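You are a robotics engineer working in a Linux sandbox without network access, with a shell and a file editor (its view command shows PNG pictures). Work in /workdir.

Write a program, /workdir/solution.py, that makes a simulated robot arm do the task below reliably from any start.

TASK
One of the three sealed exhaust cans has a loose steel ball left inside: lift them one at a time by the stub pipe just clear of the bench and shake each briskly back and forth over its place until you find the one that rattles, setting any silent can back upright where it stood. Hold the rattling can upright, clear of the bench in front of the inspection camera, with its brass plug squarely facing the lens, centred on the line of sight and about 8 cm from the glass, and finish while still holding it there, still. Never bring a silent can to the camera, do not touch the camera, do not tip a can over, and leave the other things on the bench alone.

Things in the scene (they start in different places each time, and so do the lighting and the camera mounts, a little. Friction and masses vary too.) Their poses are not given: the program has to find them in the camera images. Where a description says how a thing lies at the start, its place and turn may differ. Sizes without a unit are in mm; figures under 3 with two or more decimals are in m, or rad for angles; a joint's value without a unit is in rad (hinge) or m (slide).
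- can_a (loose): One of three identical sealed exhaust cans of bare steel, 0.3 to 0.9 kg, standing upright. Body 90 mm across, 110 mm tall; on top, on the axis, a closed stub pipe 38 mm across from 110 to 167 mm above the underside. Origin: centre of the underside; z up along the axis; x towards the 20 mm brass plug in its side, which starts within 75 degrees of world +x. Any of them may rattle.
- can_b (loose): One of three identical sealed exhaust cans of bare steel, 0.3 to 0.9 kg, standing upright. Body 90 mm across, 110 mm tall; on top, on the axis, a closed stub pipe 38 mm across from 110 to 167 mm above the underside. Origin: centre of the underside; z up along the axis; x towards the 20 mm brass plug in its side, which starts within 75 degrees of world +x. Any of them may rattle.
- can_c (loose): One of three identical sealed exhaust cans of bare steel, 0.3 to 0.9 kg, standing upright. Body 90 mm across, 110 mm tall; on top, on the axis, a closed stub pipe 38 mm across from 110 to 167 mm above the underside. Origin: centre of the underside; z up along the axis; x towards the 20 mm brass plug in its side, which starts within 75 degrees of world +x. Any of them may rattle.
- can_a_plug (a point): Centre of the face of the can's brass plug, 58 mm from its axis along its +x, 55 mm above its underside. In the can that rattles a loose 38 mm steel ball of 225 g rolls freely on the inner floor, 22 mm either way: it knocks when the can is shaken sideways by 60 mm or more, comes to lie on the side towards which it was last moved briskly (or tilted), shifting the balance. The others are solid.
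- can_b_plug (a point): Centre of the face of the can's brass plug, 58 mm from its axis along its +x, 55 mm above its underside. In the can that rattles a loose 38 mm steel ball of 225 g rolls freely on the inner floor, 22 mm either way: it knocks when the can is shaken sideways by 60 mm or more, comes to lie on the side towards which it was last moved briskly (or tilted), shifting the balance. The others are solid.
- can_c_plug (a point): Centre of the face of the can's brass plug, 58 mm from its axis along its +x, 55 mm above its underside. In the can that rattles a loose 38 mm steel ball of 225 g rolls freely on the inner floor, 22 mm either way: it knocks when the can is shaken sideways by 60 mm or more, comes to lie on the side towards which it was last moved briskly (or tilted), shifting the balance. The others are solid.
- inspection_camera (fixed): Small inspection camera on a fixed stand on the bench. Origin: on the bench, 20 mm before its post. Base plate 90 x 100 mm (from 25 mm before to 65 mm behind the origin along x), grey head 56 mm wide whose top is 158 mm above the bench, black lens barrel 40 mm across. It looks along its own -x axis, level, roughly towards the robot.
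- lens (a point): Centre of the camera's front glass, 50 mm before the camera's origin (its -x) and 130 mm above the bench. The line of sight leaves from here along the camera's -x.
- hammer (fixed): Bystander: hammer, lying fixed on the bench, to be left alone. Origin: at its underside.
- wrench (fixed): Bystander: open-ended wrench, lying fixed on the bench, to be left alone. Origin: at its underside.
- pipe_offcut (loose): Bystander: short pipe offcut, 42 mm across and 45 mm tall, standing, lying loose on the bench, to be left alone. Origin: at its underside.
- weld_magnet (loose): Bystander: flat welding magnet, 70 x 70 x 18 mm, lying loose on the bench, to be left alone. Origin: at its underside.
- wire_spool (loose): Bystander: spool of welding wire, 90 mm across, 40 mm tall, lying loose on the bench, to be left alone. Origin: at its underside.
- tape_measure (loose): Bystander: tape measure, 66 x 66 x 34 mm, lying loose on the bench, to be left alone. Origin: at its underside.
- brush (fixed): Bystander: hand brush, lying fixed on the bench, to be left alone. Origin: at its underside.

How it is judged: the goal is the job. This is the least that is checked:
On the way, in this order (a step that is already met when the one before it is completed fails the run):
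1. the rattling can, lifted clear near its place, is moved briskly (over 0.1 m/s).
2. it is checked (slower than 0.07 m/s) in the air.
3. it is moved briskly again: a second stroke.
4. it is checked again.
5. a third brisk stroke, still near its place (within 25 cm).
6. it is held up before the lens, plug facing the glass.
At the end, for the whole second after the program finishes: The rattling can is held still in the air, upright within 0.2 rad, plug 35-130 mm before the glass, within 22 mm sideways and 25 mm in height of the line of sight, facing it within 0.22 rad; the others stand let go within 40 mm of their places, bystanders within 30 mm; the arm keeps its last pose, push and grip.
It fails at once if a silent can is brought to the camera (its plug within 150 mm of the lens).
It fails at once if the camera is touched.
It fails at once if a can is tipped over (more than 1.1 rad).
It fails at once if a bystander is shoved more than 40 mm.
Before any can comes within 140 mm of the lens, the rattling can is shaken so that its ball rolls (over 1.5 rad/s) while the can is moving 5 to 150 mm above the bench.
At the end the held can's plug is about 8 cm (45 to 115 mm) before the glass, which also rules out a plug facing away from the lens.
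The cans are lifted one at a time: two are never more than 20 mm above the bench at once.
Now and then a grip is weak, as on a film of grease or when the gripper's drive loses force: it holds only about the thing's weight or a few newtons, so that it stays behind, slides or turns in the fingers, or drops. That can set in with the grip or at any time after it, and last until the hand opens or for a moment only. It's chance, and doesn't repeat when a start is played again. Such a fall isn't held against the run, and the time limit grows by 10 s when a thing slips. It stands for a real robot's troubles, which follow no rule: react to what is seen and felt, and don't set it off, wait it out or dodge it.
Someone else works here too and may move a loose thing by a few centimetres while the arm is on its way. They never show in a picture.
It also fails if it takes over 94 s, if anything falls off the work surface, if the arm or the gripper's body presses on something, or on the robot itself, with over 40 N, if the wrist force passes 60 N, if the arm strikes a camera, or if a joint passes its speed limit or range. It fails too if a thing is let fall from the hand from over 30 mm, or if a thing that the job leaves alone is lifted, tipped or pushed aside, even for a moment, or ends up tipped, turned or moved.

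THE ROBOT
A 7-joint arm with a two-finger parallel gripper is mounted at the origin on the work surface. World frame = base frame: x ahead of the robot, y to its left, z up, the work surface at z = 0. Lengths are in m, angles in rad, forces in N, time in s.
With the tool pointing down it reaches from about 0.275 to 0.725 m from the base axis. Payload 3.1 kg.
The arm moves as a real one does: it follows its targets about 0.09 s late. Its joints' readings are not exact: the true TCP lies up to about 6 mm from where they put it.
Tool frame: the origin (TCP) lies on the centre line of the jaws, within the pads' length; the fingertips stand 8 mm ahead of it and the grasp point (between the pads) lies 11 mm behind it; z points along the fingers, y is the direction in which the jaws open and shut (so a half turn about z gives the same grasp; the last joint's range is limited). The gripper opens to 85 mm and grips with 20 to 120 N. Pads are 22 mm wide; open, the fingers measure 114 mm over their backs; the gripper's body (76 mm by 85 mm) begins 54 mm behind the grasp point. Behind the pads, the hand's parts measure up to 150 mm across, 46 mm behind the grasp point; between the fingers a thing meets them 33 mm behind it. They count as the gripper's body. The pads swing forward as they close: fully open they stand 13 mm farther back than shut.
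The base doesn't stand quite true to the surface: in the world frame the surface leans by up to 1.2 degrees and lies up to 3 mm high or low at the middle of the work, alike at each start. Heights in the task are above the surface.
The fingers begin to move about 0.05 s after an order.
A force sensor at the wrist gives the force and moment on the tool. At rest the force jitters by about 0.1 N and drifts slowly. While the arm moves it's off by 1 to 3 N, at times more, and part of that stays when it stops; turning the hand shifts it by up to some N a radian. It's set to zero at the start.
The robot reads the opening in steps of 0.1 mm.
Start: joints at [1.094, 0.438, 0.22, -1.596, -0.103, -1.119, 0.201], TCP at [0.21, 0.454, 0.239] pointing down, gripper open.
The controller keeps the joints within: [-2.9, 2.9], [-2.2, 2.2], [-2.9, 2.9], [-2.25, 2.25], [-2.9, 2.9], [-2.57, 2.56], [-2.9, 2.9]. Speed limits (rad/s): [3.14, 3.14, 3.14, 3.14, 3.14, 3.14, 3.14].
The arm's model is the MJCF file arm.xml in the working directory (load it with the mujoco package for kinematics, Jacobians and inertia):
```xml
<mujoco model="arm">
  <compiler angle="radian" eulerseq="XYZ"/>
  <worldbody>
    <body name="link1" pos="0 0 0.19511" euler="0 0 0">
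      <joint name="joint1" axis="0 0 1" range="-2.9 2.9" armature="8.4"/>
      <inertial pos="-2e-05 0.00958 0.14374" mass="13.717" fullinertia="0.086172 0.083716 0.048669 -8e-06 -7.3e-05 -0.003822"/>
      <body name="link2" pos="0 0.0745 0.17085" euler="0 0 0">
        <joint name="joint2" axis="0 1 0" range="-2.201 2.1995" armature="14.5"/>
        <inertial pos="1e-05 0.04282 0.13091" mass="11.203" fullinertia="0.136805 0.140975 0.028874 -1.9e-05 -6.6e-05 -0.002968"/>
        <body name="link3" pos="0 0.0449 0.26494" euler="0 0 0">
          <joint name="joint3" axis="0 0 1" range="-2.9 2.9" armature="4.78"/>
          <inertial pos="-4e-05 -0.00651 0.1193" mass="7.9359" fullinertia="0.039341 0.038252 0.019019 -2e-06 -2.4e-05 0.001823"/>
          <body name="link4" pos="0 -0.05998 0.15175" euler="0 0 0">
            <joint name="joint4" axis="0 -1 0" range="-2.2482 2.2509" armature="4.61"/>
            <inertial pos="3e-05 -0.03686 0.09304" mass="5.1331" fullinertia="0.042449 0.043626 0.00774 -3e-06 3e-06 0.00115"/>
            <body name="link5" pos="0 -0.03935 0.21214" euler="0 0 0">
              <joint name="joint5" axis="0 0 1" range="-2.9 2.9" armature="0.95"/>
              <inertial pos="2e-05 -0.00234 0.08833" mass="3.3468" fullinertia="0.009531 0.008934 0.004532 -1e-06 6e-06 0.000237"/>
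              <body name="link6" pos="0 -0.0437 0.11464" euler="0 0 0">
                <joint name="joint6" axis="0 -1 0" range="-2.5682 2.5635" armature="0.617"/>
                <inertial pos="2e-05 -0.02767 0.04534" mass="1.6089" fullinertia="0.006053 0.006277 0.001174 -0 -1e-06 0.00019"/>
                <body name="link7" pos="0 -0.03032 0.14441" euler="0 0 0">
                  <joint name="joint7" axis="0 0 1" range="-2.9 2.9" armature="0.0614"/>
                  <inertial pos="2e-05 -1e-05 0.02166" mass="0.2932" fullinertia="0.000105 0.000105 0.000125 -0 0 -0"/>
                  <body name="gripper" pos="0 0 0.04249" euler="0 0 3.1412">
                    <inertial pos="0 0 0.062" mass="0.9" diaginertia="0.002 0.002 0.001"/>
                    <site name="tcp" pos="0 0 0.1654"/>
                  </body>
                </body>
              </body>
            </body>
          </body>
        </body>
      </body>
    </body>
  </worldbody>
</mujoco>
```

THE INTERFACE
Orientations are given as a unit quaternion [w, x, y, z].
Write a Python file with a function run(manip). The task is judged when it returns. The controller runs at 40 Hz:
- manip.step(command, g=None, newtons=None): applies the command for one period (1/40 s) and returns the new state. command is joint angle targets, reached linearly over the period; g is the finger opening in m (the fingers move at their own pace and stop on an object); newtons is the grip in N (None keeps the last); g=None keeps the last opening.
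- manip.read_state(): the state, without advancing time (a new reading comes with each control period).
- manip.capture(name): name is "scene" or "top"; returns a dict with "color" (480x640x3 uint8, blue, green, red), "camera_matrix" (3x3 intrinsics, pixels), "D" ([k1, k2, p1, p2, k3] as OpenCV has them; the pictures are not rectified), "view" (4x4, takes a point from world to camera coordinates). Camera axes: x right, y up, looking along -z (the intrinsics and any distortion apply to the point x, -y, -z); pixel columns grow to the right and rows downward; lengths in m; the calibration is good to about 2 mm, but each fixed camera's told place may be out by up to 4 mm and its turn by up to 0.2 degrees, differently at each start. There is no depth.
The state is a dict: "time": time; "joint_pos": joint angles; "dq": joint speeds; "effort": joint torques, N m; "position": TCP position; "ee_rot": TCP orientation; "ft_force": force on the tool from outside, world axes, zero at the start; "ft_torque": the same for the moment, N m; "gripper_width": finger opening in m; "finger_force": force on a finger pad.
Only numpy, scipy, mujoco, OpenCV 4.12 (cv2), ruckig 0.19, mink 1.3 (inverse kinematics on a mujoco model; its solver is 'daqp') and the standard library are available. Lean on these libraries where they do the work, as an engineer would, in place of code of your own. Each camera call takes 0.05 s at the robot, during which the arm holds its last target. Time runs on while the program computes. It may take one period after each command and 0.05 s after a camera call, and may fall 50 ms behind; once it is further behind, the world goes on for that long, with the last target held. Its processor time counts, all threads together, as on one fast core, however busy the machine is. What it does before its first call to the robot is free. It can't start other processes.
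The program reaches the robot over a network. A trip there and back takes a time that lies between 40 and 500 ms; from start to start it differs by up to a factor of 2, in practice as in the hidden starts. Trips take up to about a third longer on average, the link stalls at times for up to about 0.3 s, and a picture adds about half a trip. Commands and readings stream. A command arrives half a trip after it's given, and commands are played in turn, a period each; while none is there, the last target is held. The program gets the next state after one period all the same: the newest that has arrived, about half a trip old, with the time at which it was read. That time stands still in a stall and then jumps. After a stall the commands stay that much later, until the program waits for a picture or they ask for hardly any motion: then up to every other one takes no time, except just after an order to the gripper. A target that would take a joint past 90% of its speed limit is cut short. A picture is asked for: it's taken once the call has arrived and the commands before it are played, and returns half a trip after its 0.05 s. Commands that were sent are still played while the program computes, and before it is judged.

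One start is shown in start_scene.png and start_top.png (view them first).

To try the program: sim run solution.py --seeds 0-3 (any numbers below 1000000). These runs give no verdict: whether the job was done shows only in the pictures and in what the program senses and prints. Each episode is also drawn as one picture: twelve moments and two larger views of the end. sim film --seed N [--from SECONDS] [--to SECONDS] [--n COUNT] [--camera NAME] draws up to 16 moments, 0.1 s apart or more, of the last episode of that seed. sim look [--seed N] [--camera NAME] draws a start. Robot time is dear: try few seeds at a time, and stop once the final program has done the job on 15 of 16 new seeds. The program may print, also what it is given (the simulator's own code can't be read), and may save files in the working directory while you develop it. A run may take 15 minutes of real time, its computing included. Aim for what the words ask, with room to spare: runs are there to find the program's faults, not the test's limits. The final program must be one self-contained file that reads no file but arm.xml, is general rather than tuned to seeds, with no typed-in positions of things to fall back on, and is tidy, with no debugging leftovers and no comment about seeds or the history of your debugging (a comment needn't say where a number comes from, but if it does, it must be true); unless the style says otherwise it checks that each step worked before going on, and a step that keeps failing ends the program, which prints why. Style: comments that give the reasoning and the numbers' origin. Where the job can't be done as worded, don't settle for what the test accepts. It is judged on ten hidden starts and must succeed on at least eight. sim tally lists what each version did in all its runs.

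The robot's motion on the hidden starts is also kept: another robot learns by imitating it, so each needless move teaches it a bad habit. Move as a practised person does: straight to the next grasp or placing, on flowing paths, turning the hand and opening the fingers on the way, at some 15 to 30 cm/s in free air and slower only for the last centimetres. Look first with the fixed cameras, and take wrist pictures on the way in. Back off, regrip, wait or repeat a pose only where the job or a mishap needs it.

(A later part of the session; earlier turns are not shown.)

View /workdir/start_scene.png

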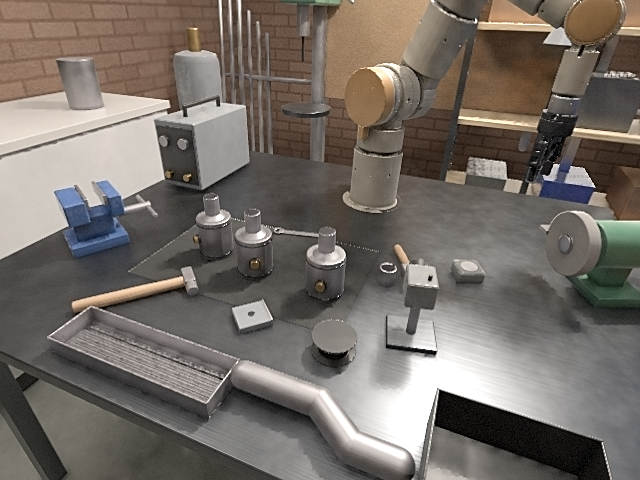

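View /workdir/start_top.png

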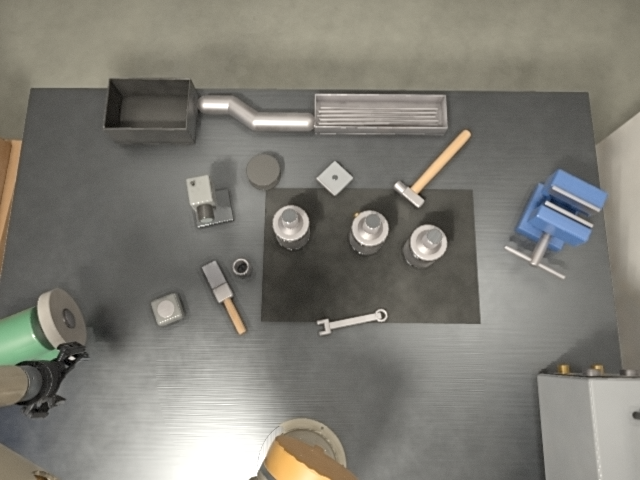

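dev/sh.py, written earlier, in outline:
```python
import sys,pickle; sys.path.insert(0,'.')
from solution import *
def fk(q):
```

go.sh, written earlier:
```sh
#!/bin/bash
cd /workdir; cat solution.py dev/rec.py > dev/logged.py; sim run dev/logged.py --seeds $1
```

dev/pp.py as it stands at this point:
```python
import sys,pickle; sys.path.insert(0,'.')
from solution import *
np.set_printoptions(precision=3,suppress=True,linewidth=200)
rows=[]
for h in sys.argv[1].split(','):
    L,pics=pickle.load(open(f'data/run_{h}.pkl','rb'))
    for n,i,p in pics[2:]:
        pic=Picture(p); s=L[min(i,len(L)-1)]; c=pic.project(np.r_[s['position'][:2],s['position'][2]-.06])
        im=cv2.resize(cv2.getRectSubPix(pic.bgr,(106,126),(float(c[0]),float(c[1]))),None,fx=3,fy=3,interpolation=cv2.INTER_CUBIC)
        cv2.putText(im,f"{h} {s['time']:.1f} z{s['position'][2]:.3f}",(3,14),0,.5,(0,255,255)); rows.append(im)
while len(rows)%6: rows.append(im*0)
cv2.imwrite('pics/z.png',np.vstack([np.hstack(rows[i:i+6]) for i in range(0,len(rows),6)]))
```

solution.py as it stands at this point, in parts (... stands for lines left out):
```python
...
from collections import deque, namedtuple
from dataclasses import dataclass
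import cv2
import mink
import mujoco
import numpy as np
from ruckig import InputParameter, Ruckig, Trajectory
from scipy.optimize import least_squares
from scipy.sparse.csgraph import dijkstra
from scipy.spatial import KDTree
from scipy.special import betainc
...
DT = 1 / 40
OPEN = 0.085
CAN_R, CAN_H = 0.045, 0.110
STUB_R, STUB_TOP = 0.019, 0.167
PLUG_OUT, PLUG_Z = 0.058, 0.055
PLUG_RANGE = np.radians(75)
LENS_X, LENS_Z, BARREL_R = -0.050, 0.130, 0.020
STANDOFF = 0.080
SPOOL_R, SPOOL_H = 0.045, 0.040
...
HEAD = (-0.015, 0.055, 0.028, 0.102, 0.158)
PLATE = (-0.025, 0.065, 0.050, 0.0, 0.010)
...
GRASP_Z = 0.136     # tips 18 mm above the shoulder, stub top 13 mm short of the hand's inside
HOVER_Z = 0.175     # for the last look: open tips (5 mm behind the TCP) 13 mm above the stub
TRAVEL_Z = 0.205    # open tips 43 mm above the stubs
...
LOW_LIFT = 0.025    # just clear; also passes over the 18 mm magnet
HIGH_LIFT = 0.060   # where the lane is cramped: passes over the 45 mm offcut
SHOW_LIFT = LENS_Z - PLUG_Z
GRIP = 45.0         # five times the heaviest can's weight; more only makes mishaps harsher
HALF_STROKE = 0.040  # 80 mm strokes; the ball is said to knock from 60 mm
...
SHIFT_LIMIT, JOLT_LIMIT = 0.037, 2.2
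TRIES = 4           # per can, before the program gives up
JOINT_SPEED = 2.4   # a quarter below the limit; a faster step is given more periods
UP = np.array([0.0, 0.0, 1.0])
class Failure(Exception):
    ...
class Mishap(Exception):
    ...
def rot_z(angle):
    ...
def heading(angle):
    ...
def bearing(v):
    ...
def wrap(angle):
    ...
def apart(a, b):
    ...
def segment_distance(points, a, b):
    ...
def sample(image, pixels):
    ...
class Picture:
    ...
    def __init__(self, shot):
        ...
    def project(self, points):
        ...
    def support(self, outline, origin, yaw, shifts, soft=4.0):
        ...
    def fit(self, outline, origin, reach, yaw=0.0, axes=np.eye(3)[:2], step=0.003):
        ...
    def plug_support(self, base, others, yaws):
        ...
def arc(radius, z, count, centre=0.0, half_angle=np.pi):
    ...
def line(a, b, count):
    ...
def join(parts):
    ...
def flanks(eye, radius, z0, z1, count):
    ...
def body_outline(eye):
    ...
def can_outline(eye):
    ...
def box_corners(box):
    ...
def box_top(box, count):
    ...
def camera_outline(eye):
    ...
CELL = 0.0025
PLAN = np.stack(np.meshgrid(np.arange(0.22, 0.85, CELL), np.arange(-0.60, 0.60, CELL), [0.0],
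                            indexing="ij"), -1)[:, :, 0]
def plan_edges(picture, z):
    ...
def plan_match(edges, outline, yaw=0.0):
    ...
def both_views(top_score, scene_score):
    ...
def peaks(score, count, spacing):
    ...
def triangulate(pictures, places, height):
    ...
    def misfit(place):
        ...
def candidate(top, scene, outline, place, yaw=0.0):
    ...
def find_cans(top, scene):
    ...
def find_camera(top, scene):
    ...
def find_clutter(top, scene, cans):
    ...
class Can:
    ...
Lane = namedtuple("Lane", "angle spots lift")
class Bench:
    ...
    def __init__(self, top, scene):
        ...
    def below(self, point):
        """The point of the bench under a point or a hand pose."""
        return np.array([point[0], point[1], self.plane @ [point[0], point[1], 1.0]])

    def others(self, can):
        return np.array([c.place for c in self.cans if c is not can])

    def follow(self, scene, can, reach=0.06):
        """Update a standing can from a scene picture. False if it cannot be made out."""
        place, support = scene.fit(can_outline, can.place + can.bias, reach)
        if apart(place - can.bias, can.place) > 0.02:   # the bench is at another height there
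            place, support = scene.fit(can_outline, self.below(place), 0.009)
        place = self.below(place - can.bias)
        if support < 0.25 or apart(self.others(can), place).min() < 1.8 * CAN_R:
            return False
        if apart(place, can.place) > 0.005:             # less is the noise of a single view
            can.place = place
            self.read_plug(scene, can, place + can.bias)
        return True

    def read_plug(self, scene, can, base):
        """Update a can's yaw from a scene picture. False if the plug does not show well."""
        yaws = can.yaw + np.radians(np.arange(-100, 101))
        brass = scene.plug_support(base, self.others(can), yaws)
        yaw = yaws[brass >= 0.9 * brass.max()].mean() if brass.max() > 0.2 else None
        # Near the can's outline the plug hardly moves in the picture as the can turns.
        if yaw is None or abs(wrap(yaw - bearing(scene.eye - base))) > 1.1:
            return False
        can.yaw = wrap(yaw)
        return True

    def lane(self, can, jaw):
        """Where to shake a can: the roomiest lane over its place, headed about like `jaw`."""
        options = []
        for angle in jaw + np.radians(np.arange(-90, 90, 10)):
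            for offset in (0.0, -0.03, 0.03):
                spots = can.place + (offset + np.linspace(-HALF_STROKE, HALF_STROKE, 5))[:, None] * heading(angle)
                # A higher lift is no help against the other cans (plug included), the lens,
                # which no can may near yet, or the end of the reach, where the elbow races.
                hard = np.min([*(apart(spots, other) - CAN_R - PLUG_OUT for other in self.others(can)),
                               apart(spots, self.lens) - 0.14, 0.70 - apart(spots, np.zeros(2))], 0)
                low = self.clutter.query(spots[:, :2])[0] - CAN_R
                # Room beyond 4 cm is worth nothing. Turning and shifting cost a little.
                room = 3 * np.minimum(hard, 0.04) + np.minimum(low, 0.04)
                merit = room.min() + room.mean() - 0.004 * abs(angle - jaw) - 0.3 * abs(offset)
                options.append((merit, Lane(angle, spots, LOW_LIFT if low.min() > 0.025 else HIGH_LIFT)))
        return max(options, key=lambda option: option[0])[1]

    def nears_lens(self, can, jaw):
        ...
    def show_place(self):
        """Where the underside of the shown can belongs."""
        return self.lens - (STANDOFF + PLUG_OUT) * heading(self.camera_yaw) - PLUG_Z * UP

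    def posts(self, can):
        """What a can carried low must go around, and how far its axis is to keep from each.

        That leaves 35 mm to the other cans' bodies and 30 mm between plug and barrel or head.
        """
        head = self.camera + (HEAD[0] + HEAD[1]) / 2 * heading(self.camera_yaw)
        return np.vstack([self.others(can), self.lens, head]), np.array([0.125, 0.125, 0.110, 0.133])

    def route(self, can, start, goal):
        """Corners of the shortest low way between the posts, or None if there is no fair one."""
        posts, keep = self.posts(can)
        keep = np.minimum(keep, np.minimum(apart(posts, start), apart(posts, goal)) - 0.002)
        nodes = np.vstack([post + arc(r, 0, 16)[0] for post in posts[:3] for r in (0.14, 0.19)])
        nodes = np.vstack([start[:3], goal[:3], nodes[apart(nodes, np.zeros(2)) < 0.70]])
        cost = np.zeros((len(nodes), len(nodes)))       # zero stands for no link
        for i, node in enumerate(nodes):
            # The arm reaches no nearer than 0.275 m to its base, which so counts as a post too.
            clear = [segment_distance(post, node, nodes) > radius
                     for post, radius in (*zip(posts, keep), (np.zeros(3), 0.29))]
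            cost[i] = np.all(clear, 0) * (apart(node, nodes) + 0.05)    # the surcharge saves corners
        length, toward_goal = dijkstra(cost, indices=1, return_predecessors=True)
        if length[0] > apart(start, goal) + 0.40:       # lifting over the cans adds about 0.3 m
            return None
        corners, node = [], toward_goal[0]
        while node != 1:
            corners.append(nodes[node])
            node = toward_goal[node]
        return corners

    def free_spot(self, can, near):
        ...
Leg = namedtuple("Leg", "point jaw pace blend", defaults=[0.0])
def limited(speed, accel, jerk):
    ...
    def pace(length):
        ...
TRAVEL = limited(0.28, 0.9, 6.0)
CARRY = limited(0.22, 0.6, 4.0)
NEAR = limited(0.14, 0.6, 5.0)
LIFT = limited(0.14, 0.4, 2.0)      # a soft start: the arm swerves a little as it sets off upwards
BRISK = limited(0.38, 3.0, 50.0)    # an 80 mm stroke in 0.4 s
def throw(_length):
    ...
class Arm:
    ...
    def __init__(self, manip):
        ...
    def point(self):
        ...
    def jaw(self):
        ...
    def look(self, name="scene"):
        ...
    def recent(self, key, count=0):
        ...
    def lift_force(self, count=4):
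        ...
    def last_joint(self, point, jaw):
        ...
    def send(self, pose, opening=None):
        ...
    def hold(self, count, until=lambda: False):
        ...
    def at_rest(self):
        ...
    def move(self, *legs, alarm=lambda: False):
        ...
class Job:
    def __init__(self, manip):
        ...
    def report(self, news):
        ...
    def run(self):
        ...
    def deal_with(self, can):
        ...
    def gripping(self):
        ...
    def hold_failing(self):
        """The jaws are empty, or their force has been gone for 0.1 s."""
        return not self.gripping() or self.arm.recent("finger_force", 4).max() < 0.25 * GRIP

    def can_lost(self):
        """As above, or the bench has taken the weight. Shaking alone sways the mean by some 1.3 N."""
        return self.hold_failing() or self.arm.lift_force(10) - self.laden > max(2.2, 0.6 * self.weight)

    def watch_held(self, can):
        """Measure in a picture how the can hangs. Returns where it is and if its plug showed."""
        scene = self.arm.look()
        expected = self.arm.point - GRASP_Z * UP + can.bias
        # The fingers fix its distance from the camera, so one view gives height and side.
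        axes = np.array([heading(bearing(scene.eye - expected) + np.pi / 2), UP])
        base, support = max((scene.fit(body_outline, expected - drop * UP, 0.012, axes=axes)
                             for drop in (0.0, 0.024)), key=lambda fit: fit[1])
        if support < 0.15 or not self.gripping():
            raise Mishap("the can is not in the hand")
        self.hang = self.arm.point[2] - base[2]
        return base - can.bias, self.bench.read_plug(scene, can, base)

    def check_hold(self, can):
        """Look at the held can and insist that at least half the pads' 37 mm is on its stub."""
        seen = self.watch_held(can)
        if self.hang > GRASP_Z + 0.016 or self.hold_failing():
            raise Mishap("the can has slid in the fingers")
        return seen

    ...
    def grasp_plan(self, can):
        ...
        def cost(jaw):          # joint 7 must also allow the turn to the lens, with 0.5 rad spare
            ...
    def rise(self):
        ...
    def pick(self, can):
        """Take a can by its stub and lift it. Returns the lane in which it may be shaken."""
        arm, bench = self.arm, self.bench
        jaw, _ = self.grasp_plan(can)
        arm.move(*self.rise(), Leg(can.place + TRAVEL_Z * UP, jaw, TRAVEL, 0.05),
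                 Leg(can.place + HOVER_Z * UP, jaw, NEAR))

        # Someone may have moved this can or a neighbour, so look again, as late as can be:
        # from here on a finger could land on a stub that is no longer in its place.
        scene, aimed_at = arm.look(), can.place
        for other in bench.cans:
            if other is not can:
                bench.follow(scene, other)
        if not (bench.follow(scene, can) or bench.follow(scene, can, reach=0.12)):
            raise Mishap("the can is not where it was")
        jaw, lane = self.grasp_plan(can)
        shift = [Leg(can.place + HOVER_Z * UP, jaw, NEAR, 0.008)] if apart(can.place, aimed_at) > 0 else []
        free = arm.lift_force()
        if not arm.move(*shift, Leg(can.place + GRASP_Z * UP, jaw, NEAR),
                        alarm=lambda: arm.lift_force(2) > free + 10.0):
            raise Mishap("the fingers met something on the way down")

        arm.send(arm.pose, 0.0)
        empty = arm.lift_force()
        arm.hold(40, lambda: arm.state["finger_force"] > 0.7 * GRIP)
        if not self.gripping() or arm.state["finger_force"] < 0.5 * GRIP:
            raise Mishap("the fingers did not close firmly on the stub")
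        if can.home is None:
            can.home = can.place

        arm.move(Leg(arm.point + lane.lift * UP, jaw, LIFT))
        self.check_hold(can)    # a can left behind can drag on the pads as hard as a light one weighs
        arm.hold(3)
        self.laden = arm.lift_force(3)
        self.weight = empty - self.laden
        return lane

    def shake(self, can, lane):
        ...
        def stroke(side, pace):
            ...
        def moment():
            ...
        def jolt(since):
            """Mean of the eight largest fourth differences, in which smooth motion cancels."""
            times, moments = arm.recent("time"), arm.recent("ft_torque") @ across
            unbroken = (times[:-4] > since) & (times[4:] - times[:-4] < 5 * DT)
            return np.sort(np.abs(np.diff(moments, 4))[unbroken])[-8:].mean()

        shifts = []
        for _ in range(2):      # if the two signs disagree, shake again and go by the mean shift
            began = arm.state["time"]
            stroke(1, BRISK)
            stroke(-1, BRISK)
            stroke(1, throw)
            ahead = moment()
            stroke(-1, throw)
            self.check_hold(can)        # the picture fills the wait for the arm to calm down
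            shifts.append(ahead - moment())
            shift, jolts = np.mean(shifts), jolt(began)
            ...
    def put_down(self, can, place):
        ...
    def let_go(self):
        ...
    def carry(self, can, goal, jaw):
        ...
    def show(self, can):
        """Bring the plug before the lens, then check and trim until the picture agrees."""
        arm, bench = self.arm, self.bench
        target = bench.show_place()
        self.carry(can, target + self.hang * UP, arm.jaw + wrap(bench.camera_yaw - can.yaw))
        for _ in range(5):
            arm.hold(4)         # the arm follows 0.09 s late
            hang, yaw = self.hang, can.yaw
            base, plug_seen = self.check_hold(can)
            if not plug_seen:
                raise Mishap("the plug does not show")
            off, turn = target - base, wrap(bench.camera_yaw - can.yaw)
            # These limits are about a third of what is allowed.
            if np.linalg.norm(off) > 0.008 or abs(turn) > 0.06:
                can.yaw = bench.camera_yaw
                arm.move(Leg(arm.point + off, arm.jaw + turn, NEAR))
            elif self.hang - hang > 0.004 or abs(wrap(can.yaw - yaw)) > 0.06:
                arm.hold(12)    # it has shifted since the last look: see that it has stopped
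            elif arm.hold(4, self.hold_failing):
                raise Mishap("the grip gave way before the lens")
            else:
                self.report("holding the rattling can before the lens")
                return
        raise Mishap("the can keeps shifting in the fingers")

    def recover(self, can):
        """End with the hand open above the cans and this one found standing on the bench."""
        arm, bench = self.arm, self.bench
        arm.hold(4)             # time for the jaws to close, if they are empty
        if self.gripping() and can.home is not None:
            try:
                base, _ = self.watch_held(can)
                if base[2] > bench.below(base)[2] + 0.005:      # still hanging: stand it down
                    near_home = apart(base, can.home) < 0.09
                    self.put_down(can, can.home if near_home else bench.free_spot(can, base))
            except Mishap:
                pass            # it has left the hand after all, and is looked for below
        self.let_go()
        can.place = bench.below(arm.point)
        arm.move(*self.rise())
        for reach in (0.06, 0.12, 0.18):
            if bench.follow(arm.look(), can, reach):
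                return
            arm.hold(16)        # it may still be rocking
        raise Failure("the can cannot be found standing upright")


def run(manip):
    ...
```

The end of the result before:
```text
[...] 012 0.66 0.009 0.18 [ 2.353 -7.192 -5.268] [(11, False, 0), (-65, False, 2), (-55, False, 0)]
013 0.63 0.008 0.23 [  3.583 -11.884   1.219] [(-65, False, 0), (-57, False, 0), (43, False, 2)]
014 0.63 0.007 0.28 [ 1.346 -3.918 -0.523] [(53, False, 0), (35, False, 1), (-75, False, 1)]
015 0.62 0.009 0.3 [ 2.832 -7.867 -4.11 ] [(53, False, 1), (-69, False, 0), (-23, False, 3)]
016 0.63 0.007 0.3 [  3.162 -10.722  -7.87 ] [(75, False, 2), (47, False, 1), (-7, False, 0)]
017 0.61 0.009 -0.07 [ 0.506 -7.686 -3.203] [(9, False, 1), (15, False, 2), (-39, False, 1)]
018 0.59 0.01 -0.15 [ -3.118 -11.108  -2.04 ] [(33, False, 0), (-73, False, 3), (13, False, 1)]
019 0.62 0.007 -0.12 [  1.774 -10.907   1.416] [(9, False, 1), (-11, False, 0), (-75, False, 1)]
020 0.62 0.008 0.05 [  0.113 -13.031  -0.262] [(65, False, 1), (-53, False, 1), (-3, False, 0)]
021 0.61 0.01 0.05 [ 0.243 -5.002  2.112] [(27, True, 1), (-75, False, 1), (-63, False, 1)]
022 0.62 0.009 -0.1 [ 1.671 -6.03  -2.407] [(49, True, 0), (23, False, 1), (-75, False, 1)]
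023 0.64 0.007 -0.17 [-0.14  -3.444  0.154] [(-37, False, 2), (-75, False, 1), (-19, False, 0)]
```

```bash
cd /workdir; python - <<'E'
s=open('/workdir/solution.py').read()
def rep(a,b):
    global s
    assert s.count(a)==1,a
    s=s.replace(a,b)
rep(s[s.index("    def follow(self"):s.index("    def lane(self")],'''    def follow(self, scene, can, reach=0.06):
        """Update a standing can from a scene picture. False if it cannot be made out."""
        _, as_before = scene.fit(can_outline, can.place + can.bias, 0.003)
        place, support = scene.fit(can_outline, can.place + can.bias, reach)
        if apart(place - can.bias, can.place) > 0.02:   # the bench is at another height there
            place, support = scene.fit(can_outline, self.below(place), 0.009)
        place = self.below(place - can.bias)
        if support < 0.3 or apart(self.others(can), place).min() < 1.8 * CAN_R:
            return False
        # Only a clearly better fit means a move; one view alone is noisier than the first two.
        if support > as_before + 0.04:
            can.place = place
            self.read_plug(scene, can, place + can.bias)
        return True

    def follow_others(self, scene, can):
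        for other in self.cans:
            if other is not can:
                self.follow(scene, other)

    def read_plug(self, scene, can, base):
        """Update a can's yaw from a scene picture. False if the plug does not show well."""
        facing = bearing(scene.eye - base)
        turns = np.radians(np.arange(-180, 180))
        brass = scene.plug_support(base, self.others(can), facing + turns)
        # Within 0.7 rad the plug has the can's body behind it. Farther round it hardly moves in
        # the picture as the can turns, and a wooden handle in the background can pass for it.
        peak = np.where(np.abs(turns) < 0.7, brass, -1).argmax()
        if brass[peak] > 0.15 and abs(turns[peak]) < 0.65:
            weight = np.clip(brass - 0.6 * brass[peak], 0, None) * (np.abs(turns - turns[peak]) < 0.2)
            can.yaw = wrap(facing + np.average(turns, weights=weight))
            return True
        if abs(wrap(can.yaw - facing)) < 0.5:           # it should have shown: take the best guess
            can.yaw = wrap(facing + turns[brass.argmax()])
        return False

''')
rep('''        for other in bench.cans:
            if other is not can:
                bench.follow(scene, other)
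''','''        bench.follow_others(scene, can)
''')
rep('''    def watch_held(self, can):
        """Measure in a picture how the can hangs. Returns where it is and if its plug showed."""
        scene = self.arm.look()
''','''    def watch_held(self, scene, can):
        """Measure in a picture how the can hangs. Returns where it is and if its plug showed."""
''')
rep("def check_hold(self, can):","def check_hold(self, scene, can):")
rep('"""Look at the held can and insist that','"""As above, and insist that')
rep("seen = self.watch_held(can)","seen = self.watch_held(scene, can)")
rep("        self.check_hold(can)    # a can left behind can drag on the pads as hard as a light one weighs\n",
"        # A can left behind may drag on the pads as hard as a light one weighs, so look as well.\n        self.check_hold(arm.look(), can)\n")
rep('''            self.check_hold(can)        # the picture fills the wait for the arm to calm down
''','''            scene = arm.look()          # the picture fills the wait for the arm to calm down
            self.check_hold(scene, can)
            self.bench.follow_others(scene, can)
''')
rep('''self.check_hold(can)
            if not plug_seen:
                raise Mishap("the plug does not show")
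''','''self.check_hold(arm.look(), can)
''')
rep('''            # These limits are about a third of what is allowed.
            if np.linalg.norm(off) > 0.008 or abs(turn) > 0.06:''','''            # These limits are well under half of what is allowed.
            if not plug_seen or np.linalg.norm(off) > 0.009 or abs(turn) > 0.07:''')
rep("abs(wrap(can.yaw - yaw)) > 0.06","abs(wrap(can.yaw - yaw)) > 0.07")
rep("self.hang - hang > 0.004 or","self.hang - hang > 0.005 or")
rep('raise Mishap("the can keeps shifting in the fingers")','raise Mishap("the can does not settle with its plug towards the lens")')
rep("base, _ = self.watch_held(can)","base, _ = self.watch_held(arm.look(), can)")
rep("That leaves 35 mm to the other cans' bodies and 30 mm between plug and barrel or head.","That leaves 45 mm to the other cans' bodies and 30 mm between plug and barrel or head.")
rep("[0.125, 0.125, 0.110, 0.133]","[0.135, 0.135, 0.110, 0.133]")
rep("(0.14, 0.19)","(0.15, 0.20)")
open('/workdir/solution.py','w').write(s)
E
cat > dev/t7.py <<'E'
import sys,pickle,glob; sys.path.insert(0,'dev')
from sh import *
for h in sys.argv[1].split(','):
    L,pics=pickle.load(open(f'data/run_{h}.pkl','rb'))
    b=Bench(Picture(pics[0][2]),Picture(pics[1][2]))
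    for n,i,p in pics[2:]:
        s=L[min(i,len(L)-1)]; pic=Picture(p); out=[]
        for c in b.cans:
            if s['finger_force']>10 and apart(c.place,s['position'])<.1: out.append('held'); continue
            a=pic.fit(can_outline,c.place+c.bias,.003)[1]; q,su=pic.fit(can_outline,c.place+c.bias,.06)
            out.append('%.2f %.2f %s'%(a,su,((q-c.bias-c.place)[:2]*1e3).round()))
        print(h,round(s['time'],1),' | '.join(out))
E
python dev/t7.py 932589,7d275e,1a50f1,8a11ae,1cfa72; dev/go.sh 8-13
```

```text
932589 3.1 0.56 0.56 [0. 0.] | 0.57 0.57 [0. 0.] | 0.51 0.51 [1. 1.]
932589 5.3 held | 0.57 0.57 [0. 0.] | 0.52 0.52 [0. 0.]
932589 8.3 held | 0.57 0.57 [0. 0.] | 0.52 0.52 [0. 0.]
932589 11.8 0.51 0.51 [ 2. -1.] | 0.56 0.56 [0. 0.] | 0.52 0.52 [1. 0.]
932589 13.9 0.53 0.53 [ 2. -1.] | held | 0.52 0.52 [0. 0.]
932589 16.8 0.52 0.52 [ 2. -1.] | held | 0.53 0.53 [1. 0.]
932589 19.9 0.51 0.51 [ 2. -1.] | 0.04 0.05 [ 46. -48.] | 0.52 0.52 [1. 1.]
932589 20.1 0.52 0.52 [ 2. -1.] | 0.03 0.05 [ 46. -49.] | 0.51 0.51 [0. 1.]
932589 23.6 0.52 0.52 [ 2. -1.] | 0.03 0.04 [45. 58.] | 0.51 0.51 [0. 1.]
932589 24.4 0.53 0.53 [ 2. -1.] | 0.02 0.06 [ 46. -49.] | 0.52 0.52 [1. 0.]
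932589 26.7 0.53 0.53 [2. 0.] | 0.02 0.05 [ 48. -49.] | 0.52 0.52 [1. 0.]
932589 28.1 0.53 0.53 [ 2. -1.] | 0.03 0.06 [ 46. -48.] | 0.52 0.52 [0. 0.]
7d275e 3.1 0.52 0.52 [0. 0.] | 0.51 0.51 [0. 0.] | 0.49 0.49 [0. 0.]
7d275e 5.5 held | 0.51 0.51 [0. 0.] | 0.49 0.49 [0. 0.]
7d275e 6.2 held | 0.51 0.51 [0. 0.] | 0.52 0.52 [-1. -1.]
7d275e 9.2 0.51 0.51 [ 4. -2.] | 0.51 0.51 [0. 0.] | 0.50 0.50 [0. 0.]
7d275e 9.7 0.50 0.50 [ 5. -2.] | 0.51 0.51 [0. 0.] | 0.50 0.50 [0. 0.]
7d275e 12.1 held | 0.51 0.51 [0. 0.] | 0.49 0.49 [0. 0.]
7d275e 15.0 held | 0.51 0.51 [0. 0.] | 0.49 0.49 [0. 0.]
7d275e 17.6 held | 0.51 0.51 [0. 0.] | 0.49 0.49 [0. 0.]
7d275e 21.6 0.51 0.51 [6. 1.] | 0.49 0.49 [1. 0.] | 0.52 0.52 [0. 0.]
7d275e 23.7 0.50 0.50 [6. 1.] | held | 0.51 0.51 [0. 0.]
7d275e 26.6 0.54 0.54 [6. 1.] | held | 0.50 0.50 [0. 0.]
7d275e 30.4 0.50 0.50 [6. 1.] | 0.53 0.55 [ 2. -7.] | 0.51 0.51 [0. 0.]
7d275e 32.5 0.50 0.50 [6. 1.] | 0.51 0.52 [ 1. -7.] | held
7d275e 35.4 0.49 0.50 [6. 1.] | 0.54 0.55 [ 1. -7.] | held
7d275e 40.0 0.51 0.51 [6. 1.] | 0.43 0.43 [ 2. -6.] | 0.02 0.07 [ 14. -10.]
1a50f1 3.2 0.56 0.56 [0. 0.] | 0.56 0.56 [-1. -1.] | 0.47 0.47 [0. 0.]
1a50f1 5.4 0.57 0.57 [ 0. -1.] | held | 0.47 0.47 [0. 0.]
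1a50f1 8.3 0.56 0.56 [0. 0.] | held | 0.47 0.47 [0. 0.]
1a50f1 12.6 0.57 0.57 [0. 0.] | 0.55 0.55 [ 4. -2.] | 0.43 0.43 [1. 1.]
1a50f1 14.7 0.56 0.56 [0. 0.] | 0.55 0.55 [ 4. -2.] | held
1a50f1 17.6 0.57 0.57 [-1. -1.] | 0.57 0.57 [ 4. -3.] | held
1a50f1 21.7 0.55 0.55 [-1. -1.] | 0.54 0.54 [ 3. -2.] | 0.45 0.45 [ 5. -3.]
1a50f1 23.8 held | 0.53 0.53 [ 4. -2.] | 0.45 0.45 [ 5. -3.]
1a50f1 26.7 held | 0.53 0.53 [ 3. -2.] | 0.47 0.47 [ 6. -3.]
1a50f1 31.9 -0.01 0.16 [-21. -62.] | 0.57 0.57 [ 4. -3.] | 0.45 0.45 [ 5. -3.]
8a11ae 3.7 0.48 0.48 [2. 1.] | 0.54 0.54 [-1. -1.] | 0.52 0.52 [1. 1.]
8a11ae 6.3 0.30 0.52 [11. 13.] | 0.53 0.53 [-1. -1.] | 0.52 0.52 [1. 1.]
8a11ae 7.0 0.30 0.52 [12. 13.] | 0.54 0.54 [-1. -1.] | 0.53 0.53 [1. 1.]
8a11ae 9.2 held | 0.55 0.55 [-1. -1.] | 0.52 0.52 [1. 1.]
8a11ae 12.1 held | 0.54 0.54 [-1. -1.] | 0.52 0.52 [1. 1.]
8a11ae 15.0 -0.02 0.09 [-52.  37.] | 0.54 0.54 [-1. -1.] | 0.52 0.52 [0. 0.]
8a11ae 15.3 -0.02 0.06 [-51. -41.] | 0.54 0.54 [-1. -1.] | 0.52 0.52 [1. 1.]
8a11ae 19.1 -0.02 0.08 [-52.  37.] | 0.54 0.54 [-1. -1.] | 0.52 0.52 [1. 1.]
8a11ae 20.0 -0.02 0.07 [-58. -10.] | 0.54 0.54 [-1. -1.] | 0.53 0.53 [0. 0.]
8a11ae 22.2 -0.01 0.07 [-58. -10.] | 0.54 0.54 [-1. -1.] | 0.52 0.52 [0. 0.]
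8a11ae 24.3 -0.01 0.08 [-49. -40.] | 0.54 0.54 [-1. -1.] | 0.52 0.52 [1. 1.]
1cfa72 3.4 0.47 0.47 [1. 1.] | 0.44 0.44 [-1.  1.] | 0.40 0.40 [0. 0.]
1cfa72 5.6 held | 0.46 0.46 [-1.  0.] | 0.41 0.41 [-1.  0.]
1cfa72 8.0 held | 0.45 0.45 [-1.  1.] | 0.41 0.41 [0. 0.]
1cfa72 11.5 0.05 0.07 [ 26. -27.] | 0.45 0.45 [-1.  0.] | 0.45 0.45 [-1.  0.]
seed 8: ran (13.62 s, 0.72 s of it while the program computed)
  peaks (forces smoothed over 0.04 s; joint_speed as a share of its limit): {'wrist_N': 9.94, 'joint_speed': 0.46}; upsets: ['can_a was moved 16 mm at 3.7 s']
  printed:
    9.7 s: the can at (0.56, -0.03) rattles (shift 0.089, jolts 5.2 N m)
    12.2 s: holding the rattling can before the lens
    log 8a11ae
seed 9: ran (23.23 s, 0.42 s of it while the program computed)
  peaks (forces smoothed over 0.04 s; joint_speed as a share of its limit): {'wrist_N': 14.52, 'joint_speed': 0.45}; upsets: ['can_a was moved 22 mm at 2.9 s']
  printed:
    8.8 s: the can at (0.46, 0.04) is silent (shift 0.002, jolts 1.6 N m)
    17.8 s: the can at (0.53, -0.18) rattles (shift 0.084, jolts 3.5 N m)
    21.9 s: holding the rattling can before the lens
    log 674506
seed 10: ran (24.15 s, 0.55 s of it while the program computed)
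  peaks (forces smoothed over 0.04 s; joint_speed as a share of its limit): {'wrist_N': 15.86, 'joint_speed': 0.29}
  printed:
    8.9 s: the can at (0.51, 0.04) is silent (shift 0.003, jolts 0.9 N m)
    18.1 s: the can at (0.51, -0.19) rattles (shift 0.060, jolts 5.7 N m)
    22.8 s: holding the rattling can before the lens
    log 8650c4
seed 11: ran (13.14 s, 0.5 s of it while the program computed)
  peaks (forces smoothed over 0.04 s; joint_speed as a share of its limit): {'wrist_N': 9.4, 'joint_speed': 0.41}
  printed:
    8.8 s: the can at (0.51, -0.01) rattles (shift 0.067, jolts 4.1 N m)
    11.8 s: holding the rattling can before the lens
    log b426af
seed 12: ran (23.91 s, 0.53 s of it while the program computed)
  peaks (forces smoothed over 0.04 s; joint_speed as a share of its limit): {'wrist_N': 10.07, 'joint_speed': 0.54}
  printed:
    9.0 s: the can at (0.61, 0.16) is silent (shift 0.015, jolts 1.2 N m)
    19.2 s: the can at (0.39, -0.20) rattles (shift 0.084, jolts 4.7 N m)
    22.6 s: holding the rattling can before the lens
    log 6a7b57
seed 13: ran (24.76 s, 0.52 s of it while the program computed)
  peaks (forces smoothed over 0.04 s; joint_speed as a share of its limit): {'wrist_N': 12.38, 'joint_speed': 0.33}; upsets: ['can_a was moved 32 mm at 2.5 s']
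  printed:
    10.4 s: the can at (0.55, 0.04) is silent (shift 0.002, jolts 0.7 N m)
    19.3 s: the can at (0.45, -0.08) rattles (shift 0.069, jolts 4.2 N m)
    23.4 s: holding the rattling can before the lens
    log 4e8efe
seed 8 drawn, picture: /workdir/pics/film_44_8.png
seed 9 drawn, picture: /workdir/pics/film_44_9.png
seed 10 drawn, picture: /workdir/pics/film_44_10.png
seed 11 drawn, picture: /workdir/pics/film_44_11.png
seed 12 drawn, picture: /workdir/pics/film_44_12.png
seed 13 drawn, picture: /workdir/pics/film_44_13.png
6 run
```

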